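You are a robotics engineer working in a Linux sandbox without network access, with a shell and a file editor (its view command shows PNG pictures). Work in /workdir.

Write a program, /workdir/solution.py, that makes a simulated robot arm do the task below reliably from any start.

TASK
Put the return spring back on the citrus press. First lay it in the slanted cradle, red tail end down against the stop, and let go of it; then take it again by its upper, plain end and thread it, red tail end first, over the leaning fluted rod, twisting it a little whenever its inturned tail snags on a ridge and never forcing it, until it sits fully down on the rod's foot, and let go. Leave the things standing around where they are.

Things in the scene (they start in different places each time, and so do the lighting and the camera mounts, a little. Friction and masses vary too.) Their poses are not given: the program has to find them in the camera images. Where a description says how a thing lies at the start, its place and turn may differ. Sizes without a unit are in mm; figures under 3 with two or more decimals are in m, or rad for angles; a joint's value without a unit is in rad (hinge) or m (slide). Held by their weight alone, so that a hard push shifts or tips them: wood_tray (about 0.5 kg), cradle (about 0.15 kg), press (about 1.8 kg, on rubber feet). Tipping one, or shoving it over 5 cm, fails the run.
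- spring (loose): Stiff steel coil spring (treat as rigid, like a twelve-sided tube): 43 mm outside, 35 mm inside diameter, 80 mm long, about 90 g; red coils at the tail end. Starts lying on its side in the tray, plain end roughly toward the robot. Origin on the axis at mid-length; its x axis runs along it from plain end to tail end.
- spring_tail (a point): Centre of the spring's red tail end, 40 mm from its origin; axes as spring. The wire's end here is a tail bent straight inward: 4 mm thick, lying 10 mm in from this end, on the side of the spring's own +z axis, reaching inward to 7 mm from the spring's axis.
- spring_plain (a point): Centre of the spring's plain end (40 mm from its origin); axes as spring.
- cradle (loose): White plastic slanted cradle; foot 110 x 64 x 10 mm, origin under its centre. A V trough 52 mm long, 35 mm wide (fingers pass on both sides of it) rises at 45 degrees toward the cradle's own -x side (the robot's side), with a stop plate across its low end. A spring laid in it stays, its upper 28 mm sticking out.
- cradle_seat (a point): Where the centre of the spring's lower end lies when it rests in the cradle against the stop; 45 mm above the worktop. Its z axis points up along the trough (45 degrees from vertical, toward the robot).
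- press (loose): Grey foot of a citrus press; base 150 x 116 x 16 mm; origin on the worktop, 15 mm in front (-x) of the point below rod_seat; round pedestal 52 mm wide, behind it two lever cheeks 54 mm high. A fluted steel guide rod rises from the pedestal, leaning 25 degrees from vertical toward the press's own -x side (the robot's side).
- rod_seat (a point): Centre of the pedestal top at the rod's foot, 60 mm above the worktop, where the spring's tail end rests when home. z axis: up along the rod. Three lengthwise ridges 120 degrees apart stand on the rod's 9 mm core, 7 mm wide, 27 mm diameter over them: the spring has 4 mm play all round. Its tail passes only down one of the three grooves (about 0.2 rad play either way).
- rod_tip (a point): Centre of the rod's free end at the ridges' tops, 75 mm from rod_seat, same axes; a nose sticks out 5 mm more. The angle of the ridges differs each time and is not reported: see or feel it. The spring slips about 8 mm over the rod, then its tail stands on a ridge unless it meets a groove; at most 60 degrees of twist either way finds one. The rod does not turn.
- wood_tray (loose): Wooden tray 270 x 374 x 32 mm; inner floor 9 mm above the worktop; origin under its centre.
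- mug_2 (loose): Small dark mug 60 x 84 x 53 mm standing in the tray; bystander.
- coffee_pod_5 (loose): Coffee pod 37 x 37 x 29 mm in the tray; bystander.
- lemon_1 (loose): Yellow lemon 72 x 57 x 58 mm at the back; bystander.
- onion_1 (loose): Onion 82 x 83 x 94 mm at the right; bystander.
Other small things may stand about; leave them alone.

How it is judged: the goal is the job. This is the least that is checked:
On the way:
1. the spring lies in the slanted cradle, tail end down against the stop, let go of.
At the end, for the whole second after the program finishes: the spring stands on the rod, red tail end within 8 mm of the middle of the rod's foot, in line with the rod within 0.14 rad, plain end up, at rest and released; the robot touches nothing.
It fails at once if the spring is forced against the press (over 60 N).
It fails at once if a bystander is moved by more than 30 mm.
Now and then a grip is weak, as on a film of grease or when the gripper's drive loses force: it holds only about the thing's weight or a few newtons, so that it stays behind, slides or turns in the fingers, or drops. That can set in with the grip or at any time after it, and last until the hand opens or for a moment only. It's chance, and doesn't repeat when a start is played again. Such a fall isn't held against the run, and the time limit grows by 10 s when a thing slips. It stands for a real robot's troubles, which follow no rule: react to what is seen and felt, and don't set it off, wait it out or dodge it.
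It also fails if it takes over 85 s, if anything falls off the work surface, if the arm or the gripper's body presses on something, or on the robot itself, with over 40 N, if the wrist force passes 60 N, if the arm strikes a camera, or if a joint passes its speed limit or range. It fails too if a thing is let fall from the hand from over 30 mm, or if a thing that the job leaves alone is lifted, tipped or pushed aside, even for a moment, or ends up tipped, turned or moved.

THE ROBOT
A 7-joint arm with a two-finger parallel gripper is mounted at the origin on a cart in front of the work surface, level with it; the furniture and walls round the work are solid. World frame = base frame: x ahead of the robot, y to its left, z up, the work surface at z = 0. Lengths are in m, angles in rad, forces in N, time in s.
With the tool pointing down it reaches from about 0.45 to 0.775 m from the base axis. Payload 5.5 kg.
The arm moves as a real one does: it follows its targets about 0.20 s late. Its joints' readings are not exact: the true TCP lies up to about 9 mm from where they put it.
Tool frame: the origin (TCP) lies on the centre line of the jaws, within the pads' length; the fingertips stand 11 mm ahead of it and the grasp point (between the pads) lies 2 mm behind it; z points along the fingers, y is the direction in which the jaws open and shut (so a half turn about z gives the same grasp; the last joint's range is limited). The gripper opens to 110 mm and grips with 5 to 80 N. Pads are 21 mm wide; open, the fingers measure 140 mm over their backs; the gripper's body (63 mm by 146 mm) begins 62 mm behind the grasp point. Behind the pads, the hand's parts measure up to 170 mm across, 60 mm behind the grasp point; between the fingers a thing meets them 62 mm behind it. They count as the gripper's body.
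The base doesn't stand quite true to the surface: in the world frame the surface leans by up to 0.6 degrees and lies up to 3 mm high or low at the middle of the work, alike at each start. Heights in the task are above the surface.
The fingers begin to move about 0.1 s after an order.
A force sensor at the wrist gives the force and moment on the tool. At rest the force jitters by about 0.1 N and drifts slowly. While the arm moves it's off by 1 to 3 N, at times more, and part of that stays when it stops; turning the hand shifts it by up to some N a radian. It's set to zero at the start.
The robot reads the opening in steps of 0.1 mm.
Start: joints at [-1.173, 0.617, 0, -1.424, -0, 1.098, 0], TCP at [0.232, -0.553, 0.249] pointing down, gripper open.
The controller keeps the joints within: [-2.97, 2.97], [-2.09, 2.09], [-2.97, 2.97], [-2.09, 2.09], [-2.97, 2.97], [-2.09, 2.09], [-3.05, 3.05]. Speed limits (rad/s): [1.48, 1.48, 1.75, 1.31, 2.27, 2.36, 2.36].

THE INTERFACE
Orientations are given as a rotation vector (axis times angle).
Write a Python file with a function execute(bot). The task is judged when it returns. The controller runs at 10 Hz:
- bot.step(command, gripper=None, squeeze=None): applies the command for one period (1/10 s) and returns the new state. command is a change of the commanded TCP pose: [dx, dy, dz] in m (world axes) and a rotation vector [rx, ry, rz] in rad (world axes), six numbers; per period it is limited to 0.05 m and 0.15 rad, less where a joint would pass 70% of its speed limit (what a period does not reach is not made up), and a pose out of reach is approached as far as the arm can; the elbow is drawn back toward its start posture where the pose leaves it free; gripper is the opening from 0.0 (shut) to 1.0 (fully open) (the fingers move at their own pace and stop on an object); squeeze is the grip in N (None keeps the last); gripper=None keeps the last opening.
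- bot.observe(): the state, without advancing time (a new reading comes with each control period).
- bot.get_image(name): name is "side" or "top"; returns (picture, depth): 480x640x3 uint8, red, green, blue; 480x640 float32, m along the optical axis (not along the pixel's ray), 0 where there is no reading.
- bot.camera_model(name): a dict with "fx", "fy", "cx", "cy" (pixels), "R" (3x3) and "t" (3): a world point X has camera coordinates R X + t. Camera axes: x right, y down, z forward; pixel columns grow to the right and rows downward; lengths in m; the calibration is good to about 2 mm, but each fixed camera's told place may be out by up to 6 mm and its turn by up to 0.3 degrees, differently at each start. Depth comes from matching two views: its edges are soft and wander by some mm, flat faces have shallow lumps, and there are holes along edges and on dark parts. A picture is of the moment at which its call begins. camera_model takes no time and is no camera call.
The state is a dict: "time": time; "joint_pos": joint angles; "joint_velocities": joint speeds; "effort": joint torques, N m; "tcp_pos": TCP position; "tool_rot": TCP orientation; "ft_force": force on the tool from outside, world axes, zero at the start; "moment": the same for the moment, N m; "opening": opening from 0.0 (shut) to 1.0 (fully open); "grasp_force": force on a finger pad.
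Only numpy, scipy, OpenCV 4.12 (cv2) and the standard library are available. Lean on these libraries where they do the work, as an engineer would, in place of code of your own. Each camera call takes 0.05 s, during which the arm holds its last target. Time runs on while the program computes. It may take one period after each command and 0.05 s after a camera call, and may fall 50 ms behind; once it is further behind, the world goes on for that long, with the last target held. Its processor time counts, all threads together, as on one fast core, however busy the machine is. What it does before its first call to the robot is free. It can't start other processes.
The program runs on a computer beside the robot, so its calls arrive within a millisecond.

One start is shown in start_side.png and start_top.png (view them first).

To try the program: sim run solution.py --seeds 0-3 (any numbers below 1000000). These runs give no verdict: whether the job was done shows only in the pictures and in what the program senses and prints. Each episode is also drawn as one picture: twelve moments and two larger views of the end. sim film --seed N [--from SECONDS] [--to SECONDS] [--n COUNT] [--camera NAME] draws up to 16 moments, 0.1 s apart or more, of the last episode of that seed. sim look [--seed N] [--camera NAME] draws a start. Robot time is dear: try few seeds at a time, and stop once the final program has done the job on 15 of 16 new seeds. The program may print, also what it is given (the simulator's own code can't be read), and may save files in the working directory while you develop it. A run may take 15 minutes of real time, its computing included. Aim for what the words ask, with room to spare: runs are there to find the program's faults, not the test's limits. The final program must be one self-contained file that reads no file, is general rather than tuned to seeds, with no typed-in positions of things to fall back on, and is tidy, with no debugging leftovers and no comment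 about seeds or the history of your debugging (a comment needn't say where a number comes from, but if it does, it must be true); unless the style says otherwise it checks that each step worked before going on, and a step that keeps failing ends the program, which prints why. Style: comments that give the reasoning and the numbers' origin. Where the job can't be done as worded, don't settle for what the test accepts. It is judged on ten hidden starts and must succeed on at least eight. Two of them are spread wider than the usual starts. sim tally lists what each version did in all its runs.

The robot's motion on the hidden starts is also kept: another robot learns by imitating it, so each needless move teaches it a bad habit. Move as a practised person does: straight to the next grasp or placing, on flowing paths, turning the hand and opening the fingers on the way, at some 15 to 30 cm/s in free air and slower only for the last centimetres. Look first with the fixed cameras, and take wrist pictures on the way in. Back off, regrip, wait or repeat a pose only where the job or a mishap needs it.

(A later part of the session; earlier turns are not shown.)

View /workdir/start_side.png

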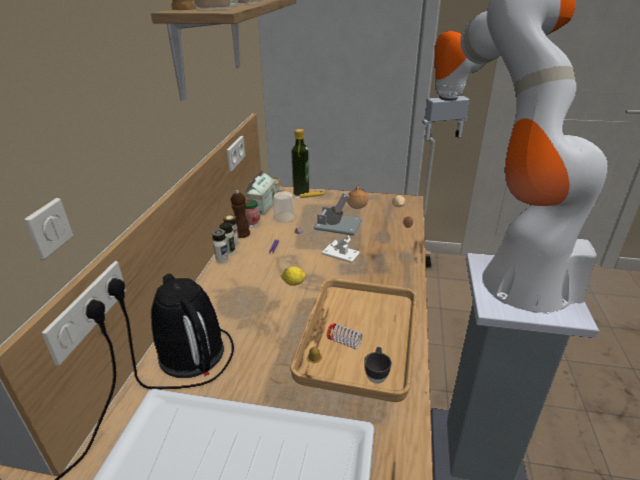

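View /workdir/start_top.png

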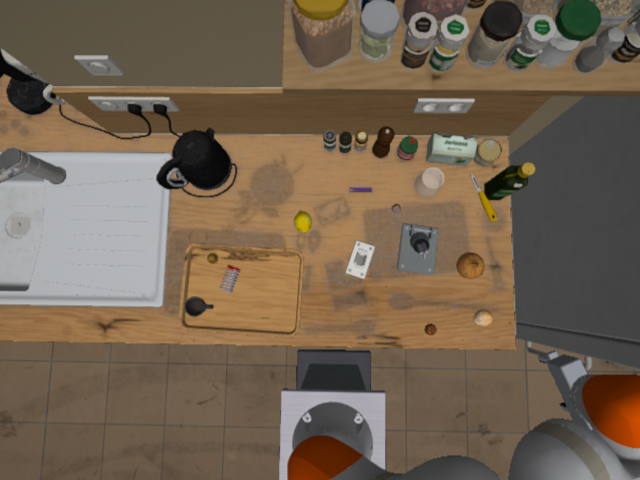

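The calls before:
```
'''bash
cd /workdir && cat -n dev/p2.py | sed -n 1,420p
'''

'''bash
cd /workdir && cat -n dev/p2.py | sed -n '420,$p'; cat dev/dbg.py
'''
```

```text
     1	
     2	
     3	# ---------------------------------------------------------------------------- planning
     4	
     5	def tool_on_spring(position, lean):
     6	    """Tool pose in the spring's frame: grasp point on the axis, `position` toward the
     7	    tail, and the fingers pointing `lean` away from the tail's direction."""
     8	    return along(position) @ pitch(np.pi / 2 + lean) @ pose((0, 0, GRASP_BACK))
     9	
    10	
    11	def pitch_of(T):
    12	    return np.arctan2(-T[2, 0], T[0, 0])
    13	
    14	
    15	def wrist_of(tool):
    16	    """The wrist's centre, from the shoulder."""
    17	    return tool[:3, 3] - WRIST_TO_TCP * tool[:3, 2] - SHOULDER_Z * UP
    18	
    19	
    20	def arm_angles(tool):
    21	    """Base, shoulder, elbow and wrist-bend angles for a tool pose, elbow upright."""
    22	    wrist = wrist_of(tool)
    23	    span, base = np.linalg.norm(wrist), np.arctan2(wrist[1], wrist[0])
    24	    elbow = np.arccos(np.clip(
    25	        (span ** 2 - UPPER_ARM ** 2 - FOREARM ** 2) / (2 * UPPER_ARM * FOREARM), -1, 1))
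    26	    shoulder = np.arccos(wrist[2] / span) - np.arctan2(
    27	        FOREARM * np.sin(elbow), UPPER_ARM + FOREARM * np.cos(elbow))
    28	    x, _, z = tool[:3, 2] @ (yaw(base) @ pitch(shoulder + elbow))[:3, :3]
    29	    return np.array([base, shoulder, elbow, np.copysign(np.arccos(min(z, 1)), x)])
    30	
    31	
    32	def reach_margin(tools):
    33	    """Room left in the arm's reach: 1 is ample for all these poses, below 0 is out of reach."""
    34	    margins = [1.0]
    35	    for tool in tools:
    36	        base, _, elbow, bend = arm_angles(tool)
    37	        heading = wrap(np.arctan2(-tool[0, 1], tool[1, 1]) - base)
    38	        margins += [
    39	            (2.09 - max(elbow, bend)) / 0.08,   # the joints' limit; 0.08 is 3 cm of reach
    40	            (UPPER_ARM + FOREARM - 0.003 - np.linalg.norm(wrist_of(tool))) / 0.02,
    41	            (bend + 0.05) / 0.33,               # a straight wrist turns badly
    42	            (2.6 - abs(heading)) / 0.1]         # the last joint also makes up the elbow's swing
    43	    return min(margins)
    44	
    45	
    46	def finger_points(gap):
    47	    """Points on the fingertips, tool frame, with 3 mm to spare behind the fingers' backs."""
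    48	    return np.array([(x, side * (gap / 2 + y), z) for side in (-1, 1) for x in (-0.0105, 0, 0.0105)
    49	                     for y in (0, 0.006, 0.012, 0.018) for z in (0.011, -0.01)])
    50	
    51	
    52	# Points on the hand's body, at its largest sizes from the task, and round the wrist.
    53	BODY_POINTS = np.array(
    54	    [(x, y, -0.062) for x in np.linspace(-0.032, 0.032, 6) for y in np.linspace(-0.085, 0.085, 15)]
    55	    + [(x, y, z) for x in (-0.032, 0.032) for y in np.linspace(-0.073, 0.073, 11) for z in (-0.1, -0.135)]
    56	    + [(0.08 * np.cos(a), 0.08 * np.sin(a), -0.22) for a in np.arange(12) * np.pi / 6])
    57	
    58	
    59	def attitude(tool):
    60	    """Heading, relative to the direction from the base, and two tilts; nil is straight down."""
    61	    angles = Rotation.from_matrix((tool @ pitch(np.pi))[:3, :3]).as_euler("ZYX")
    62	    angles[0] = wrap(angles[0] - np.arctan2(tool[1, 3], tool[0, 3]))
    63	    return angles
    64	
    65	
    66	def polar(point):
    67	    return np.array([np.hypot(*point[:2]), np.arctan2(point[1], point[0]), point[2]])
    68	
    69	
    70	def curve(start, goal, leave, arrive, rise):
    71	    """Tool poses along one smooth curve: straight out by `leave`, round the robot's base
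    72	    with the middle raised by `rise`, and straight in from `arrive`."""
    73	    a, b = start[:3, 3], goal[:3, 3]
    74	    r, angle, z = np.linspace(polar(a + leave), polar(b + arrive), 5).T
    75	    middle = np.c_[r * np.cos(angle), r * np.sin(angle), z + rise * np.array([0, 1, 1, 1, 0])]
    76	    if not np.any(leave):
    77	        middle = middle[1:]
    78	    controls = np.vstack([a, middle, b + arrive / 2, b])
    79	    knots = np.r_[0, 0, np.linspace(0, 1, len(controls) - 1), 1, 1]
    80	    P = BSpline(knots, controls, 2)(np.linspace(0, 1, 90))
    81	    # The hand turns on the way, but not within the first and last few centimetres.
    82	    s = np.r_[0, np.cumsum(np.linalg.norm(np.diff(P, axis=0), axis=1))]
    83	    first, last = 0.4 * np.linalg.norm(leave), s[-1] - 0.5 * np.linalg.norm(arrive)
    84	    u = np.clip((s - first) / (last - first), 0, 1)
    85	    u = (u + u * u * (3 - 2 * u)) / 2
    86	    angles = attitude(start) + u[:, None] * (attitude(goal) - attitude(start))
    87	    angles[:, 0] += np.arctan2(P[:, 1], P[:, 0])
    88	    tools = np.tile(np.eye(4), (len(P), 1, 1))
    89	    tools[:, :3, :3], tools[:, :3, 3] = Rotation.from_euler("ZYX", angles).as_matrix(), P
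    90	    return tools @ pitch(np.pi)
    91	
    92	
    93	def clear_curve(scene, start, goal, leave, arrive, points):
    94	    """The lowest curve on which the points pass 2 cm from everything, or else the roomiest.
    95	
    96	    Its straight ends are exempt, as they lead out of and into contact.
    97	    """
    98	    tight = []
    99	    for rise in np.arange(0, 0.19, 0.02):
   100	        tools = curve(start, goal, leave, arrive, rise)
   101	        free = [T for T in tools[::2]
   102	                if np.linalg.norm(T[:3, 3] - start[:3, 3]) > max(np.linalg.norm(leave), 0.03)
   103	                and np.linalg.norm(T[:3, 3] - goal[:3, 3]) > np.linalg.norm(arrive)]
   104	        if not free or scene.clearance(free, points, padded=True) > 0.02:
   105	            return tools
   106	        tight.append((min(scene.clearance(free, points), 0.03), -rise, tools))
   107	    room, _, tools = max(tight, key=lambda option: option[:2])
   108	    if room < 0.003:
   109	        raise Failure("no clear way for the hand")
   110	    return tools
   111	
   112	
   113	def blend(a, b, share):
   114	    """The pose that share of the way from a to b."""
   115	    T = pose(turn=share * rotvec(b @ np.linalg.inv(a))) @ a
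   116	    T[:3, 3] = a[:3, 3] + share * (b[:3, 3] - a[:3, 3])
   117	    return T
   118	
   119	
   120	PERIOD = 0.1
   121	SPEED, TURN_SPEED = 0.29, 1.0
   122	# For the joints of arm_angles. The controller cuts a command short at 70 % of a limit;
   123	# the base gets the most room, as it also turns for the elbow's sideways swing.
   124	JOINT_SPEEDS = np.array([0.37, 0.5, 0.5, 0.5]) * (1.48, 1.48, 1.31, 2.36)
   125	
   126	
   127	# Ways to end a move: the final speed, and the distance for which it is kept.
   128	BRISK, GENTLE, CREEPING = (0.12, 0.0), (0.02, 0.0), (0.010, 0.025)
   129	
   130	
   131	def timed(tools, ending):
   132	    """One pose per period along the path, and the distance left at each."""
   133	    lengths = np.linalg.norm(np.diff(tools[:, :3, 3], axis=0), axis=1)
   134	    turns = Rotation.from_matrix(tools[1:, :3, :3] @ tools[:-1, :3, :3].transpose(0, 2, 1)).magnitude()
   135	    joints = abs(np.diff([arm_angles(T) for T in tools], axis=0)) / JOINT_SPEEDS
   136	    left = np.r_[np.cumsum(lengths[::-1])[::-1], 0]
   137	    speed = np.minimum(SPEED, ending[0] + 3.5 * np.maximum(left[1:] - ending[1], 0))
   138	    quickest = np.r_[0, np.cumsum(np.max(
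   139	        [lengths / speed, turns / TURN_SPEED, joints.max(1), 1e-6 + 0 * turns], axis=0))]
   140	    # Averaging over four periods eases the start, the stop and each change of pace.
   141	    clock = np.clip(np.arange(-2, quickest[-1] / PERIOD + 4) * PERIOD, 0, quickest[-1])
   142	    smooth = np.r_[0, np.cumsum(lengths + 0.1 * turns + 1e-9)]
   143	    gone = np.convolve(np.interp(clock, quickest, smooth), np.ones(4) / 4, "valid")
   144	    index = np.interp(gone, smooth, np.arange(len(tools)))
   145	    return [(blend(tools[i], tools[i + 1], k - i), np.interp(k, np.arange(len(left)), left))
   146	            for k in index for i in [min(int(k), len(tools) - 2)]]
   147	
   148	
   149	# ------------------------------------------------------------------------------ the arm
   150	
   151	OPEN_GAP = 0.068    # 12 mm to spare on either side of the spring
   152	NARROW_GAP = 0.054  # 5 mm, for a spring that lies close to something
   153	SQUEEZE = 20.0      # ample for 0.9 N of spring, yet it lets the spring slide rather than be forced
   154	BUMP = 8.0          # N; well above the 1 to 3 N that the sensor is off by on the move
   155	STIFFNESS = 13000.0     # N/m of the arm, measured against the rod
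   156	# The arm's lag, fitted to its motion: 0.084 s of delay, then a 0.106 s time constant.
   157	# It shows the mean of the commands given at these ages.
   158	LAG_AGES = 0.084 - 0.106 * np.log(np.arange(0.5, 20) / 20)
   159	
   160	
   161	class Arm:
   162	    """Moves the hand to poses in the table frame, and keeps track of what it holds."""
   163	
   164	    def __init__(self, bot, scene):
   165	        self.bot, self.scene = bot, scene
   166	        self.state = bot.observe()
   167	        self.command = reported_tool(self.state)    # in the arm's own frame
   168	        self.times, self.commands = [self.state["time"]], [self.command]
   169	        self.error, self.error_spread = np.zeros(3), 0.010
   170	        self.grip = None                            # the tool's pose in the held spring's frame
   171	        self.roll = scene.spring.roll
   172	        self.roll_known = True                      # a fallen spring's is seen less surely
   173	
   174	    def gap(self):
   175	        return self.state["opening"] * FULL_OPENING
   176	
   177	    def tool(self):
   178	        return pose(self.error) @ reported_tool(self.state)
   179	
   180	    def aim(self):
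   181	        return pose(self.error) @ self.command
   182	
   183	    def held(self):
   184	        return self.tool() @ np.linalg.inv(self.grip)
   185	
   186	    def step(self, target, gap=None):
   187	        """One period toward a pose in the arm's own frame."""
   188	        change = np.r_[target[:3, 3] - self.command[:3, 3],
   189	                       rotvec(target @ np.linalg.inv(self.command))]
   190	        self.state = self.bot.step(change, None if gap is None else gap / FULL_OPENING, SQUEEZE)
   191	        self.times = self.times[-20:] + [self.state["time"] - PERIOD + 1e-4, self.state["time"]]
   192	        self.commands = self.commands[-20:] + [self.command, target]
   193	        self.command = target
   194	        self.keep_in_step()
   195	        if self.grip is not None and self.gap() < 0.036:
   196	            self.grip = None
   197	            raise Mishap("the spring has left the fingers")
   198	
   199	    def keep_in_step(self):
   200	        """Commands are changes, and the controller drops what it cannot do in a period.
   201	
   202	        So if the arm is not where its lag would put it, the books are corrected, and the
   203	        next step makes up the loss. The lag is known less well the faster the arm moves.
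   204	        """
   205	        commands = np.array(self.commands)
   206	        due = make_interp_spline(self.times, commands, k=1)(
   207	            np.maximum(self.times[-1] - LAG_AGES, self.times[0])).mean(0)
   208	        actual = reported_tool(self.state)
   209	        shift, turn = (actual - due)[:3, 3], rotvec(actual @ np.linalg.inv(due))
   210	        pace = np.linalg.norm(self.state["joint_velocities"])
   211	        if (np.linalg.norm(shift) > 0.0008 + 0.003 * pace
   212	                or np.linalg.norm(turn) > 0.004 + 0.02 * pace):
   213	            commands[:, :3, :3] = pose(turn=turn)[:3, :3] @ commands[:, :3, :3]
   214	            commands[:, :3, 3] += shift
   215	            self.commands, self.command = list(commands), commands[-1]
   216	
   217	    def wait(self, periods, gap=None):
   218	        """Stay, but give way to any force that is more than a light touch."""
   219	        for _ in range(periods):
   220	            force = self.state["ft_force"]
   221	            pressed = np.linalg.norm(force) > BUMP
   222	            self.step(pose(force / STIFFNESS) @ reported_tool(self.state) if pressed
   223	                      else self.command, gap)
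   224	
   225	    def follow(self, tools, goal=None, looks=(), check=None, gap=None, ending=GENTLE):
   226	        """Run along a path; returns False if the hand was stopped by a touch.
   227	
   228	        At each distance from the end in `looks`, a picture is taken with each camera, one
   229	        a period so that the arm keeps moving, and handed to `check`. Whatever that changes
   230	        in the arm's error or in goal() is blended into the rest of the path.
   231	        """
   232	        plan = timed(pose(-self.error) @ tools, ending)
   233	        end = aim = plan[-1][0]
   234	        looks, views = list(looks), []
   235	        for number, (T, left) in enumerate(plan):
   236	            if goal:
   237	                aim = blend(aim, pose(-self.error) @ goal(), max(0.35, 1 / (len(plan) - number)))
   238	            target = aim @ np.linalg.inv(end) @ T
   239	            target[:3, 3] = T[:3, 3] + aim[:3, 3] - end[:3, 3]
   240	            before = np.linalg.norm(self.state["ft_force"])
   241	            self.step(target, gap)
   242	            if np.linalg.norm(self.state["ft_force"]) > max(BUMP, before + 1):
   243	                self.wait(3)
   244	                return False
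   245	            if views or (looks and left < looks[0]):
   246	                views.append(self.view(self.scene.cameras[len(views)]))
   247	                if len(views) == 2:
   248	                    self.see_hand(views)
   249	                    if check:
   250	                        check(views)
   251	                    looks, views = looks[1:], []
   252	        return True
   253	
   254	    def straight(self, goal, **options):
   255	        start = self.aim()
   256	        return self.follow(np.array([blend(start, goal(), u) for u in np.linspace(0, 1, 30)]),
   257	                           goal, **options)
   258	
   259	    def shift(self, offset, **options):
   260	        goal = pose(offset) @ self.aim()
   261	        return self.straight(lambda: goal, ending=BRISK, **options)
   262	
   263	    def travel(self, goal, leave, arrive, **options):
   264	        points = np.vstack([BODY_POINTS, finger_points(max(self.gap(), OPEN_GAP))])
   265	        if self.grip is not None:
   266	            points = np.vstack([points, apply(np.linalg.inv(self.grip), SPRING_HULL)])
   267	        path = clear_curve(self.scene, self.aim(), goal(), leave, arrive, points)
   268	        return self.follow(path, goal, **options)
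   269	
   270	    def settle(self, goal):
   271	        """Let the lagging arm arrive, or come to rest on what it touches first."""
   272	        for _ in range(10):
   273	            if np.linalg.norm(self.state["ft_force"]) > BUMP:
   274	                return self.wait(2)
   275	            self.step(pose(-self.error) @ goal)
   276	            miss = np.linalg.inv(goal) @ self.tool()
   277	            if np.linalg.norm(miss[:3, 3]) < 0.003 and np.linalg.norm(rotvec(miss)) < 0.06:
   278	                return
   279	        raise Failure("the arm cannot reach the pose it needs")
   280	
   281	    def close_on(self, spring, width):
   282	        for period in range(10):
   283	            before = self.gap()
   284	            self.wait(1, 0)
   285	            if period >= 2 and before - self.gap() < 0.001:
   286	                break
   287	        if abs(self.gap() - width) > 0.004:
   288	            raise Mishap(f"the fingers closed to {self.gap() * 1000:.0f} mm, not on the spring")
   289	        self.grip = np.linalg.inv(spring) @ self.tool()
   290	        if width < 2 * SPRING_HALF:     # the pads have centred it and squared it to themselves
   291	            self.grip = pose(self.grip[:3, 3] * (1, 0, 1)) @ pitch(pitch_of(self.grip))
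   292	
   293	    def let_go(self, gap=OPEN_GAP):
   294	        self.grip = None
   295	        self.wait(2, gap)
   296	
   297	    def view(self, camera):
   298	        return View(camera, *self.bot.get_image(camera.name), self.state)
   299	
   300	    def see_hand(self, views):
   301	        self.error, self.error_spread = fit_hand(views, self.error, self.error_spread), 0.003
   302	
   303	    def look(self):
   304	        """Both cameras' views, with the arm at rest."""
   305	        views = [self.view(camera) for camera in self.scene.cameras]
   306	        self.see_hand(views)
   307	        return views
   308	
   309	    def seen_grip(self, views, slides, turns):
   310	        """The grip as the views show it, also trying the spring slid and turned by these."""
   311	        tool = pose(self.error) @ views[-1].tool
   312	        expected = tool @ np.linalg.inv(self.grip)
   313	        others = [expected @ pivot(self.grip[:3, 3], turn) @ along(slide)
   314	                  for slide in slides for turn in turns]
   315	        other = likeliest(views[-1:], self.error, others, self.roll, tool)[0]
   316	        seen = Sighting(views, self.error, expected, self.roll, HELD, tool)
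   317	        rival = Sighting(views, self.error, other, self.roll, SLIPPED, tool)
   318	        # Grey on grey shows little, and small gains there are chance: hence the fixed part.
   319	        if rival.gain > 1.15 * seen.gain + 6000:
   320	            seen = Sighting(views, self.error, rival.pose, rival.roll, SLIPPED, tool)
   321	        if not self.roll_known:
   322	            seen = max([seen] + [Sighting(views, self.error, seen.pose, seen.roll + turn, HELD, tool)
   323	                                 for turn in np.arange(1, 4) * np.pi / 2], key=lambda s: s.gain)
   324	        if seen.match < TRUE_MATCH:
   325	            return None
   326	        self.roll = seen.roll
   327	        return np.linalg.inv(seen.pose) @ tool
   328	
   329	    def check_grip(self, views):
   330	        """Correct the grip from the views. More than a grasp's own error means a slip."""
   331	        grip = self.seen_grip(views, np.arange(-1, 4) * 0.009, np.arange(-4, 5) * 0.22)
   332	        if grip is None:
   333	            raise Mishap("the spring is not seen in the fingers")
   334	        moved = np.linalg.norm(grip[:3, 3] - self.grip[:3, 3])
   335	        turned = wrap(pitch_of(grip) - pitch_of(self.grip))
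   336	        self.grip = grip
   337	        if moved > 0.008 or abs(turned) > 0.12:
   338	            raise Slip(f"the spring slid {moved * 1000:.0f} mm and turned {turned:.2f} rad")
   339	
   340	
   341	# ------------------------------------------------------------------------------ the job
   342	
   343	TAIL_END = (SPRING_HALF, 0, 0)
   344	PLAIN_END_GRASP = -0.026    # pads wholly on the 28 mm that stick out of the trough
   345	# The grooves are 2.09 rad apart and 0.4 wide, so a sweep from the first twist to the far
   346	# limit must meet one. At the first twist both cameras see past the hand to the spring.
   347	FIRST_TWIST, TWIST_LIMIT = 0.9, 1.1
   348	TWIST_RATE = 0.6            # with the arm's lag, well short of overrunning a groove
   349	PUSH, TOUCH = 5.5, 2.0      # N: held on a snag; told from the sensor's noise at slow speeds
   350	FEEL_SPEED = 0.004          # the arm's lag then overshoots a touch by about 10 N
   351	# Should the rim miss the rod, the next tries are this far aside; across is seen least well.
   352	RIM_RETRIES = ((0, 0), (0.003, 0), (-0.003, 0), (0, 0.003), (0, -0.003))
   353	
   354	
   355	def offset_from(spring, target):
   356	    """The tail end's place in the target pose's axes, and the angle between the two."""
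   357	    T = np.linalg.inv(target) @ spring
   358	    return apply(T, TAIL_END) - TAIL_END, np.arccos(min(T[0, 0], 1))
   359	
   360	
   361	def rests_at(spring, target):
   362	    offset, angle = offset_from(spring, target)
   363	    return abs(offset[0]) < 0.006 and np.linalg.norm(offset[1:]) < 0.007 and angle < 0.14
   364	
   365	
   366	class Job:
   367	    def __init__(self, bot):
   368	        self.scene = Scene(bot)
   369	        self.arm = Arm(bot, self.scene)
   370	        self.spring = self.scene.spring.pose    # where it was last seen or left
   371	        self.laid = False                       # it has lain in the cradle, let go of
   372	        self.for_rod = False                    # the present grip is the one for threading
   373	        self.rim_hits = 0
   374	        self.leave = np.zeros(3)                # the way out of the hand's present place
   375	
   376	    def run(self):
   377	        arm = self.arm
   378	        for attempt in range(7):
   379	            try:
   380	                if attempt:
   381	                    self.take_stock()
   382	                if arm.grip is None:
   383	                    if self.laid and rests_at(self.spring, self.scene.on_rod):
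   384	                        return
   385	                    if self.laid and self.spring[2, 0] < -0.6:      # plain end well up
   386	                        self.take_plain_end(beside=False)
   387	                    else:
   388	                        self.pick()
   389	                if not self.for_rod:
   390	                    self.lay()
   391	                    self.take_plain_end(beside=True)
   392	                self.thread(*self.offer())
   393	                self.release()
   394	                return
   395	            except Mishap as mishap:
   396	                print(f"{arm.state['time']:.1f} s: {mishap}")
   397	        raise Failure("too many mishaps")
   398	
   399	    # ---- from the tray to the cradle
   400	
   401	    def over_cradle(self, slack):
   402	        """Where the spring is let go: 6 mm up, as the stiff arm would shove the light cradle.
   403	
   404	        The cameras' error and the spring's corners use up to 4 mm of that. With slack it
   405	        lies that much flatter over the trough's upper end, and tips in.
   406	        """
   407	        lip = (SPRING_HALF - 0.052, 0, -SPRING_RADIUS)
   408	        return pose(0.006 * UP) @ self.scene.in_cradle @ pivot(lip, -slack)
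   409	
   410	    def plan_lay(self, grip):
   411	        """Reach margin (less a charge for slack) and the slack with which to lay it down."""
   412	        return max((reach_margin([self.over_cradle(slack) @ grip]) - 2 * slack, slack)
   413	                   for slack in (0, 0.1, 0.2, 0.3))
   414	
   415	    def lift_needed(self, tool, gap):
   416	        """By how much a grasp of the lying spring must be raised for the fingertips to stay
   417	        8 mm above what is below them; infinite if the hand's body would meet something."""
   418	        scene, points = self.scene, finger_points(gap)
   419	        way_in = [tool @ pose(-back * UP) for back in np.linspace(0, 0.07, 6)]
   420	        if scene.clearance(way_in, BODY_POINTS) < 0.008:
```

```text
   420	        if scene.clearance(way_in, BODY_POINTS) < 0.008:
   421	            return np.inf
   422	        floor = apply(self.spring, SPRING_HULL)[:, 2].min()
   423	        # The height map keeps the highest of noisy readings, about 3 mm too much.
   424	        room = min(scene.clearance(way_in, points) + 0.003, apply(tool, points)[:, 2].min() - floor)
   425	        return max(0.008 - room, 0)
   426	
   427	    def reach_for(self, tool, gap, cramped):
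   428	        back = -0.07 * tool[:3, 2]
   429	        arrived = self.arm.travel(lambda: tool, self.leave, back, looks=(0.15, 0.06), gap=gap,
   430	                                  ending=CREEPING if cramped else GENTLE)
   431	        self.arrive(tool, arrived, back if cramped else 0.06 * UP)
   432	
   433	    def pick(self):
   434	        """Take the spring across its middle, leaning so that the cradle too is in reach."""
   435	        if self.spring[2, 0] > 0.7:
   436	            raise Failure("the spring stands on its plain end, and the hand cannot turn it over")
   437	
   438	        def merit(lean):
   439	            grip = tool_on_spring(0, lean)
   440	            margin = min(reach_margin([self.spring @ grip]), self.plan_lay(grip)[0])
   441	            # At 70 degrees the hand is about as far from upright here as at the cradle.
   442	            return margin - 0.1 * abs(lean - np.radians(70))
   443	
   444	        self.for_rod = False
   445	        for lean in sorted(np.radians(np.arange(30, 111, 2)), key=merit, reverse=True):
   446	            grip = tool_on_spring(0, lean)
   447	            if reach_margin([self.spring @ grip, self.over_cradle(self.plan_lay(grip)[1]) @ grip]) < 0:
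   448	                continue
   449	            # The pads reach 13 mm past the grasp point, so 10 mm up they still hold.
   450	            for most in (0.006, 0.013):
   451	                for gap, position in product((OPEN_GAP, NARROW_GAP), (0, -0.012, 0.012)):
   452	                    tool = self.spring @ tool_on_spring(position, lean)
   453	                    lift = self.lift_needed(tool, gap)
   454	                    if lift < most:
   455	                        self.reach_for(pose(min(lift, 0.010) * UP) @ tool, gap,
   456	                                       cramped=lift > 0.006 or gap < OPEN_GAP)
   457	                        return self.arm.close_on(self.spring, 2 * SPRING_RADIUS)
   458	        self.move_to_tray()
   459	        raise Mishap("the spring lay too close to other things, and is back in the tray")
   460	
   461	    def move_to_tray(self):
   462	        """Take a fallen spring in whatever way there is room for, and put it down in the
   463	        tray, clear of things and turned as it first lay."""
   464	        arm, spring = self.arm, self.spring
   465	        needed = apply(tool_on_spring(0, np.pi / 2), finger_points(OPEN_GAP))
   466	        spot = max((pose((x, y, 0)) @ self.scene.spring.pose for x, y in product((0, 0.04, -0.04), repeat=2)),
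   467	                   key=lambda T: min(self.scene.clearance([T], needed, padded=True), 0))
   468	        home = pose(0.004 * UP) @ spot
   469	        across = [(tool_on_spring(position, lean), NARROW_GAP, 2 * SPRING_RADIUS)
   470	                  for lean in np.radians(np.arange(60, 131, 10)) for position in (0, -0.02, 0.02)]
   471	        # By its two ends, at the top of the coil, the fingers stay above the tray's rim.
   472	        endwise = [(roll(tilt) @ pose(0.020 * UP) @ yaw(turn) @ pitch(np.pi), 0.100, 2 * SPRING_HALF)
   473	                   for turn in (-np.pi / 2, np.pi / 2) for tilt in (0, -0.3, 0.3, -0.6, 0.6)]
   474	
   475	        def cost(option):
   476	            grip, gap, _ = option
   477	            if reach_margin([spring @ grip, home @ grip]) < 0.2:
   478	                return np.inf
   479	            return self.lift_needed(spring @ grip, gap) + 0.001 * np.linalg.norm(attitude(spring @ grip))
   480	        grip, gap, width = best = min(across + endwise, key=cost)
   481	        if cost(best) > 0.012:
   482	            raise Failure("the spring lies where the hand cannot take it")
   483	        lift = pose(min(self.lift_needed(spring @ grip, gap), 0.006) * UP)
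   484	        self.reach_for(lift @ spring @ grip, gap, cramped=True)
   485	        arm.close_on(spring, width)
   486	        place = home @ arm.grip
   487	        self.arrive(place, arm.travel(lambda: place, self.leave, 0.06 * UP, looks=(0.06,), ending=CREEPING))
   488	        arm.let_go(gap)
   489	        self.spring = spot
   490	
   491	    def arrive(self, goal, arrived, leave=0.06 * UP):
   492	        """End a move to a grasp or placing. A touch in the last millimetres does no harm."""
   493	        arm, self.leave = self.arm, leave
   494	        if arrived:
   495	            arm.settle(goal)
   496	        elif np.linalg.norm((arm.tool() - goal)[:3, 3]) > 0.007:
   497	            raise Mishap("the hand met something on its way down")
   498	
   499	    def lay(self):
   500	        """Lower the spring straight down into the corner between trough and stop."""
   501	        arm = self.arm
   502	        for _ in range(4):
   503	            place = self.over_cradle(self.plan_lay(arm.grip)[1])
   504	            try:
   505	                arrived = arm.travel(lambda: place @ arm.grip, self.leave, 0.06 * UP,
   506	                                     looks=(0.09, 0.035), check=arm.check_grip)
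   507	                break
   508	            except Slip as slip:
   509	                print(f"{arm.state['time']:.1f} s: {slip}")
   510	                self.leave = np.zeros(3)
   511	        else:
   512	            raise Mishap("the spring keeps slipping over the cradle")
   513	        self.leave = 0.06 * UP
   514	        if arrived:
   515	            arm.settle(place @ arm.grip)
   516	        elif np.linalg.norm((arm.held() - place)[:3, 3]) > 0.010:
   517	            raise Mishap("the spring met something on its way to the cradle")
   518	        arm.let_go()
   519	        self.spring = self.scene.in_cradle
   520	
   521	    # ---- from the cradle to the rod
   522	
   523	    def at_depth(self, depth, twist, bend=0.0):
   524	        """The spring with its tail end on the rod's axis, `depth` past the tip."""
   525	        return self.scene.on_rod @ along(depth - ROD_LENGTH) @ roll(twist) @ pivot(TAIL_END, bend)
   526	
   527	    def rod_reach(self, grip, bend=0.0):
   528	        return reach_margin([self.at_depth(depth, twist, bend) @ grip for depth in (-0.03, ROD_LENGTH)
   529	                             for twist in np.linspace(FIRST_TWIST, -TWIST_LIMIT, 5)])
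   530	
   531	    def check_cradle(self, views):
   532	        seen = Sighting(views, self.arm.error, self.spring, self.arm.roll, HELD)
   533	        if seen.match < TRUE_MATCH or not rests_at(seen.pose, self.scene.in_cradle):
   534	            raise Mishap("the spring is not seen lying against the cradle's stop")
   535	        self.laid, self.arm.roll = True, seen.roll
   536	
   537	    def take_plain_end(self, beside):
   538	        """Take the upper end, as nearly in line with the spring as the arm can reach.
   539	
   540	        Right after laying it down the open fingers are still `beside` the spring, and
   541	        need only swing up along it.
   542	        """
   543	        arm, spring = self.arm, self.spring
   544	
   545	        def reach(lean):
   546	            grip = tool_on_spring(PLAIN_END_GRASP, lean)
   547	            here = reach_margin([spring @ grip, pose(0.06 * UP) @ spring @ grip])
   548	            return min(here, self.rod_reach(grip))
   549	        lean = max(np.radians(np.arange(20, 81, 3)), key=lambda lean: reach(lean) - 0.1 * lean)
   550	        tool = spring @ tool_on_spring(PLAIN_END_GRASP, lean)
   551	        if beside:
   552	            arrived = arm.straight(lambda: tool, looks=(0.016,), check=self.check_cradle, ending=BRISK)
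   553	        else:
   554	            arrived = arm.travel(lambda: tool, self.leave, -0.05 * tool[:3, 2], looks=(0.04,), gap=OPEN_GAP)
   555	        self.for_rod = self.laid
   556	        self.arrive(tool, arrived)
   557	        arm.close_on(spring, 2 * SPRING_RADIUS)
   558	
   559	    def offer(self):
   560	        """Bring the tail end to the rod's tip. Returns the twist, and the bend by which a
   561	        spring that has turned in the fingers is still out of line with the rod."""
   562	        arm, axis = self.arm, self.scene.on_rod[:3, 0]
   563	        offset, _ = offset_from(arm.held(), self.at_depth(0, 0))
   564	        if offset[0] > 0.004 and np.linalg.norm(offset[1:]) < 0.008:    # already over the rod
   565	            T = np.linalg.inv(self.scene.on_rod) @ arm.held()
   566	            return np.arctan2(T[2, 1], T[1, 1]), 0.0
   567	
   568	        def least_bend():
   569	            return max(np.arange(-0.5, 0.51, 0.1), key=lambda bend: min(
   570	                self.rod_reach(arm.grip, bend), 0.3) - 0.1 * abs(bend))
   571	
   572	        def goal():
   573	            return self.at_depth(-0.003, FIRST_TWIST, bend) @ arm.grip
   574	        bend = 0.0 if self.rod_reach(arm.grip) > 0 else least_bend()
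   575	        for slips in range(4):
   576	            before = pitch_of(arm.grip)
   577	            try:
   578	                arrived = arm.travel(goal, self.leave, -0.04 * axis, looks=(0.06, 0.025),
   579	                                     check=arm.check_grip)
   580	                break
   581	            except Slip as slip:
   582	                print(f"{arm.state['time']:.1f} s: {slip}")
   583	                # The hand makes up for a first turn. A second means that the spring
   584	                # swings freely, and turning the hand would not help.
   585	                bend = bend - wrap(pitch_of(arm.grip) - before) if slips else least_bend()
   586	                bend, self.leave = np.clip(bend, -0.5, 0.5), np.zeros(3)
   587	        else:
   588	            raise Mishap("the spring keeps slipping over the rod")
   589	        self.leave = -0.04 * axis
   590	        if not arrived:
   591	            raise Mishap("the spring met something on its way to the rod")
   592	        if np.linalg.norm(np.cross((arm.tool() - goal())[:3, 3], axis)) > 0.002:
   593	            arm.settle(goal())
   594	        return FIRST_TWIST, bend
   595	
   596	    def thread(self, twist, bend):
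   597	        """Feel the way down: advance while free, press lightly and twist while snagged."""
   598	        arm, rod, tip = self.arm, self.scene.on_rod[:3, :3], self.at_depth(0, 0)
   599	        arm.roll_known = True
   600	        aside = np.array([0.0, *RIM_RETRIES[self.rim_hits % len(RIM_RETRIES)]])
   601	        depth = offset_from(arm.aim() @ np.linalg.inv(arm.grip), tip)[0][0]     # as commanded
   602	        # Depths at which a touch is due, ridge then foot. They are seen to about 2 mm.
   603	        ridge, foot = (SNAG_DEPTH - 0.002, SNAG_DEPTH + 0.002), ROD_LENGTH - 0.004
   604	        bias, speed = arm.state["ft_force"], 0.0
   605	        turning, reversals, twist_periods = -1, 0, 0
   606	        in_groove = sliding = False
   607	
   608	        def move_to(depth):
   609	            arm.step(pose(rod @ aside - arm.error) @ self.at_depth(depth, twist, bend) @ arm.grip)
   610	
   611	        for _ in range(200):
   612	            force = (arm.state["ft_force"] - bias) @ rod
   613	            push, reached = -force[0], offset_from(arm.held(), tip)[0][0]
   614	            # Speed adds to the sensor's error, and the rod's flank to the drag.
   615	            firmness = 2.0 if speed > 0.015 or (in_groove and depth < foot) else 1.0
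   616	            touching = push > firmness * TOUCH
   617	            if not touching and reached < 0.003:
   618	                bias = bias + 0.4 * (arm.state["ft_force"] - bias)
   619	
   620	            # A weak grip gives way before any push is felt, so the camera watches too.
   621	            if not touching and reached > SNAG_DEPTH + 0.002 and (sliding or depth < foot - 0.002):
   622	                grip = arm.seen_grip([arm.view(self.scene.side)], np.arange(-2, 3) * 0.005, [0])
   623	                slid = 0 if grip is None else grip[0, 3] - arm.grip[0, 3]
   624	                if sliding or abs(slid) > 0.004:
   625	                    arm.grip = along(slid) @ arm.grip
   626	                    depth, reached, sliding = depth - slid, reached - slid, True
   627	                if arm.grip[0, 3] > 0.008:      # soon the palm would meet the plain end
   628	                    raise Mishap("the spring has slid too far up between the fingers")
   629	            if touching or reached < SNAG_DEPTH + 0.004:
   630	                in_groove = reached > SNAG_DEPTH + 0.010
   631	            else:
   632	                in_groove = True
   633	
   634	            # Home: the foot is felt, or the hand has gone on to where it must be.
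   635	            if reached > ROD_LENGTH + (-0.006 if touching else -0.001 if sliding else 0.003):
   636	                return move_to(reached - 0.0005)
   637	            if touching and reached < 0.003 and not bend:
   638	                self.rim_hits += 1
   639	                move_to(reached - 0.002)
   640	                raise Mishap("the spring's rim came down on the rod's tip")
   641	
   642	            if touching:
   643	                # Counted from where the spring is, so the arm's lag builds up no force.
   644	                depth, speed = reached + (firmness * PUSH - push) / STIFFNESS, 0.0
   645	                if not in_groove:
   646	                    twist_periods = 3   # runs on a little, from the ridge's edge to mid-groove
   647	                if abs(reached - SNAG_DEPTH) < 0.004:
   648	                    ridge = (reached - 0.001, reached + 0.001)
   649	                    foot = reached + ROD_LENGTH - SNAG_DEPTH - 0.003
   650	            elif in_groove:
   651	                speed = min(FEEL_SPEED + 5 * max(foot - depth, 0), 0.12, speed + 0.04)
   652	            elif bend and reached > 0.005:
   653	                speed = 0.0
   654	            elif sliding:
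   655	                speed = FEEL_SPEED
   656	            else:
   657	                speed = (min(FEEL_SPEED + 5 * max(ridge[0] - depth, 0), 0.015)
   658	                         + min(8 * max(reached - ridge[1], 0), 0.015))
   659	            depth += speed * PERIOD
   660	
   661	            if bend:
   662	                if touching or reached > 0.005:
   663	                    # The tip now holds the tail end, so the fingers can swing it into line.
   664	                    swing = np.clip(bend, -0.04, 0.04)
   665	                    bend, arm.grip = bend - swing, pivot(arm.grip[:3, 3], swing) @ arm.grip
   666	            else:
   667	                if not in_groove and (twist_periods or sliding):
   668	                    twist += turning * TWIST_RATE * PERIOD * (1 if touching else 0.7)
   669	                    twist_periods = max(twist_periods - 1, 0)
   670	                    if turning * twist > TWIST_LIMIT:
   671	                        turning, reversals = -turning, reversals + 1
   672	                    if reversals > 2:
   673	                        break
   674	                # Give way to the rod sideways; the tail's friction alone stays below 2.5 N.
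   675	                size = np.linalg.norm(force[1:])
   676	                if size > 2.5:
   677	                    aside[1:] += force[1:] / size * min((size - 2.5) / STIFFNESS, 0.0005)
   678	            move_to(depth)
   679	        raise Mishap("the tail found no way down the rod")
   680	
   681	    def release(self):
   682	        arm, on_rod = self.arm, self.scene.on_rod
   683	        arm.let_go()
   684	        arm.shift(-0.07 * on_rod[:3, 0])
   685	        self.leave = np.zeros(3)
   686	        arm.wait(1)
   687	        seen = self.scene.search_rod([arm.view(camera) for camera in self.scene.cameras], arm.error)
   688	        if seen.match < TRUE_MATCH or not rests_at(seen.pose, on_rod):
   689	            raise Mishap("the spring is not seen on the rod's foot")
   690	
   691	    # ---- after a mishap
   692	
   693	    def take_stock(self):
   694	        """Get clear, and find out where the spring is now."""
   695	        arm, scene = self.arm, self.scene
   696	        if arm.grip is not None:
   697	            depth = offset_from(arm.held(), self.at_depth(0, 0))[0]
   698	            if depth[0] > 0 and np.linalg.norm(depth[1:]) < 0.01:
   699	                self.leave = -(depth[0] + 0.02) * scene.on_rod[:3, 0]
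   700	            if np.any(self.leave):
   701	                arm.shift(self.leave)
   702	            self.leave = np.zeros(3)
   703	            arm.wait(3)
   704	            if arm.gap() > 0.06:
   705	                raise Failure("the spring, held by its ends, could not be set down in the tray")
   706	            with suppress(Slip):    # the grip is corrected all the same
   707	                arm.check_grip(arm.look())
   708	            return
   709	
   710	        arm.wait(1, max(arm.gap(), OPEN_GAP))
   711	        low = max(0.11, self.spring[2, 3] + 0.07) - arm.aim()[2, 3]
   712	        if low > 0.01:
   713	            arm.shift(-low * arm.aim()[:3, 2])
   714	        self.leave = np.zeros(3)
   715	        seen = self.look_nearby() or self.look_from_aside(1) or self.look_from_aside(-1)
   716	        if seen is None:
   717	            raise Failure("cannot find the spring again")
   718	
   719	        # Give the pose a level y axis, for the jaws; an upright spring faces outward.
   720	        axis = seen.pose[:3, 0]
   721	        heading = np.arctan2(*(axis if abs(axis[2]) < 0.97 else seen.pose[:3, 3])[1::-1])
   722	        slope = np.arctan2(-axis[2], axis[:2] @ (np.cos(heading), np.sin(heading)))
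   723	        self.spring = pose(seen.pose[:3, 3]) @ yaw(heading) @ pitch(slope)
   724	        turn = np.linalg.inv(self.spring) @ seen.pose
   725	        arm.roll, arm.roll_known = seen.roll + np.arctan2(turn[2, 1], turn[1, 1]), False
   726	        if rests_at(self.spring, scene.in_cradle):
   727	            self.spring, self.laid = scene.in_cradle, True
   728	
   729	    def look_nearby(self):
   730	        """The spring if it has stayed where it was taken, or is in the cradle or on the rod.
   731	
   732	        These places are known well enough for the side view to tell the rest.
   733	        """
   734	        arm, scene = self.arm, self.scene
   735	        arm.wait(4)
   736	        views = arm.look()
   737	        found = [best_sighting(views, arm.error, [scene.in_cradle], HELD), scene.search_rod(views, arm.error)]
   738	        if abs(self.spring[2, 0]) < 0.05:
   739	            guesses = [self.spring @ pose((0, y, 0)) for y in (-0.01, 0, 0.01)]
   740	            found.append(best_sighting(views, arm.error, guesses, LYING))
   741	        return best_of([seen for seen in found if seen.match > 0.3 and self.at_rest(seen)])
   742	
   743	    def look_from_aside(self, side):
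   744	        """Swing the arm out of the top camera's way, to the nearer (1) or other (-1) side."""
   745	        arm, scene = self.arm, self.scene
   746	        spots = red_spots(arm.view(scene.side))
   747	        bearing = polar(spots[0](0.03) if spots else arm.aim()[:3, 3])[1]
   748	        side *= 1 if polar(arm.aim()[:3, 3])[1] > bearing + 0.1 else -1
   749	        lookout = yaw(np.clip(bearing + side * 0.7, -1.15, 1.0)) @ pose((0.55, 0, 0.22)) @ pitch(np.pi)
   750	        arm.travel(lambda: lookout, 0.03 * UP, 0.01 * UP, ending=BRISK)
   751	        arm.wait(2)
   752	        for _ in range(4):
   753	            views = [arm.view(camera) for camera in scene.cameras]
   754	            seen = scene.search(views, arm.error)
   755	            if seen is None:
   756	                return None
   757	            if self.at_rest(seen):
   758	                # The fall may have knocked the light cradle.
   759	                cradle = fit_base(views[0], *CRADLE)
   760	                if cradle is not None and 0.003 < np.linalg.norm((cradle - scene.cradle)[:3, 3]) < 0.05:
   761	                    scene.cradle = cradle
   762	                    scene.map_heights()
   763	                return seen
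   764	        return None
   765	
   766	    def at_rest(self, seen):
   767	        arm = self.arm
   768	        arm.wait(2)
   769	        again = Sighting([arm.view(camera) for camera in self.scene.cameras],
   770	                         arm.error, seen.pose, seen.roll, HELD)
   771	        return again.gain > 0.75 * seen.gain
   772	
   773	
   774	def execute(bot):
   775	    try:
   776	        Job(bot).run()
   777	        print("The spring is on the rod's foot.")
   778	    except Failure as failure:
   779	        print(f"Stopped: {failure}")

import pickle as _pk, os as _os, sys as _sys
np.set_printoptions(precision=1,suppress=True,linewidth=170)
_V=int(_os.environ.get('V',VERB))
def _wrapm(cls,name,after,before=None):
    f=getattr(cls,name)
    def g(self,*a,**k):
        if before: before(self,*a,**k)
        r=f(self,*a,**k)
        if after: after(self,r,*a,**k)
        return r
    setattr(cls,name,g)
_S=dict(ph='',pk={},log=[],th=[],views=[])
def _t(j): return '%5.2f'%j.state['time']
def _g(g): return '%s lean %.1f'%(g[:3,3]*1e3,np.degrees(wrap(pitch_of(g)-np.pi/2))) if g is not None else None
_wrapm(Sighting,'__init__',lambda s,r,*a,**k:setattr(Sighting,'last',s))
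if _V:
  _wrapm(Arm,'see_hand',lambda j,r,v:print(_t(j),'hand',j.error*1e3))
  _wrapm(Arm,'seen_grip',lambda j,r,v,*a:print(_t(j),'   held',_g(r),'match %.2f'%Sighting.last.match))
  _wrapm(Arm,'close_on',lambda j,r,*s:print(_t(j),'closed',_g(j.grip),round(j.gap()*1e3,1)))
else:
  _wrapm(Arm,'seen_grip',lambda j,r,v,*a:_S.setdefault('m',[]).append(Sighting.last.match) or (r is not None and _S.setdefault('d',[]).append(np.linalg.norm((r-j.grip)[:3,3]))))
_wrapm(Scene,'search',lambda s,r,*a,**k:print('search',None if r is None else (r.pose[:3,3]*1e3,r.pose[:3,0]*100,round(float(r.match),2))))
def _st(a,r,*x,**k):
    F=np.linalg.norm(a.state['ft_force']); _S['pk'][_S['ph']]=max(_S['pk'].get(_S['ph'],0),round(float(F),1))
    _S['log'].append(dict(a.state,ph=_S['ph'],cmd=a.command))
    fr=_sys._getframe(3)
    if fr.f_code.co_name=='thread':
        L=fr.f_locals; _S['th'].append((L['reached'],L['twist'],L['push'],L['touching'],np.linalg.norm(L['force'][1:]),np.linalg.norm(L['aside'])))
        if _V>1: print(_t(a),'d %.1f r %.1f tw %.2f bend %.2f'%(L['depth']*1e3,L['reached']*1e3,L['twist'],L['bend']),L['force'],L['aside']*1e3,L['in_groove'],L['sliding'],round(a.state['grasp_force'],1))
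_wrapm(Arm,'step',_st)
def _vw(a,v,c): _S['views'].append((c.name,a.state['time'],v.image[130:400,150:520].copy(),c.project(a.tool()[:3,3])-(150,130)))
_wrapm(Arm,'view',_vw)
for _n in('pick','lay','take_plain_end','offer','thread','release','take_stock'):
    _wrapm(Job,_n,None,lambda j,*a,_n=_n,**k:(_S.update(ph=_n),_S.setdefault('tl',[]).append('%s@%.1f'%(_n,j.arm.state['time']))))
_wrapm(Job,'check_cradle',lambda j,r,v:_S.update(cr=(offset_from(Sighting.last.pose,j.scene.in_cradle)[0]*1e3,round(float(Sighting.last.match),2))))
def _rel(j,r):
    o,a=offset_from(Sighting.last.pose,j.scene.on_rod); print('final',o*1e3,round(a,2),'match %.2f'%Sighting.last.match)
_wrapm(Job,'look_nearby',lambda j,r:print('nearby',r and (r.pose[:3,3]*1e3,round(float(r.match),2))))
_wrapm(Scene,'search_rod',lambda s,r,*a:r.match>-.3 and print('rod',offset_from(r.pose,s.on_rod)[0]*1e3,round(offset_from(r.pose,s.on_rod)[1],2),'match %.2f'%r.match))
_wrapm(Job,'__init__',lambda j,r,b:(_S.update(job=j),print('cradle',j.scene.in_cradle[:2,3]*1e3,'rod',j.scene.on_rod[:2,3]*1e3)))
_wrapm(Arm,'keep_in_step',lambda a,r:(a.command is not _S['c0']) and print(_t(a),'RESYNC',(a.command-_S['c0'])[:3,3]*1e3,'%.3f'%np.linalg.norm(rotvec(a.command@np.linalg.inv(_S['c0'])))),lambda a:_S.update(c0=a.command))
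_ex=execute
def execute(bot):
    try: _ex(INJECT(bot))
    finally:
        print(' '.join(_S.get('tl',[]))); print('peaks',_S['pk'],'cradle',_S.get('cr'))
        T=np.array(_S['th'],float)
        if len(T):
            c=T[T[:,3]>0]; print('touch first %.1f last %.1f twist end %.2f latmax %.1f aside %.1f'%(c[0,0]*1e3 if len(c) else -99,T[-1,0]*1e3,T[-1,1],T[:,4].max(),T[:,5].max()*1e3),'minmatch %.2f maxd %.1f'%(min(_S.get('m',[9])),1e3*max(_S.get('d',[0]))))
        if 'job' in _S:
            nm='/workdir/data/r%d_%d.pkl'%tuple(_S['job'].scene.in_cradle[:2,3]*[100,-100]); _pk.dump(dict(log=_S['log'],views=_S['views'][-100:]),open(nm,'wb')); print(nm)
_wrapm(Job,'move_to_tray',None,lambda j:print(_t(j.arm),'move_to_tray'))
```

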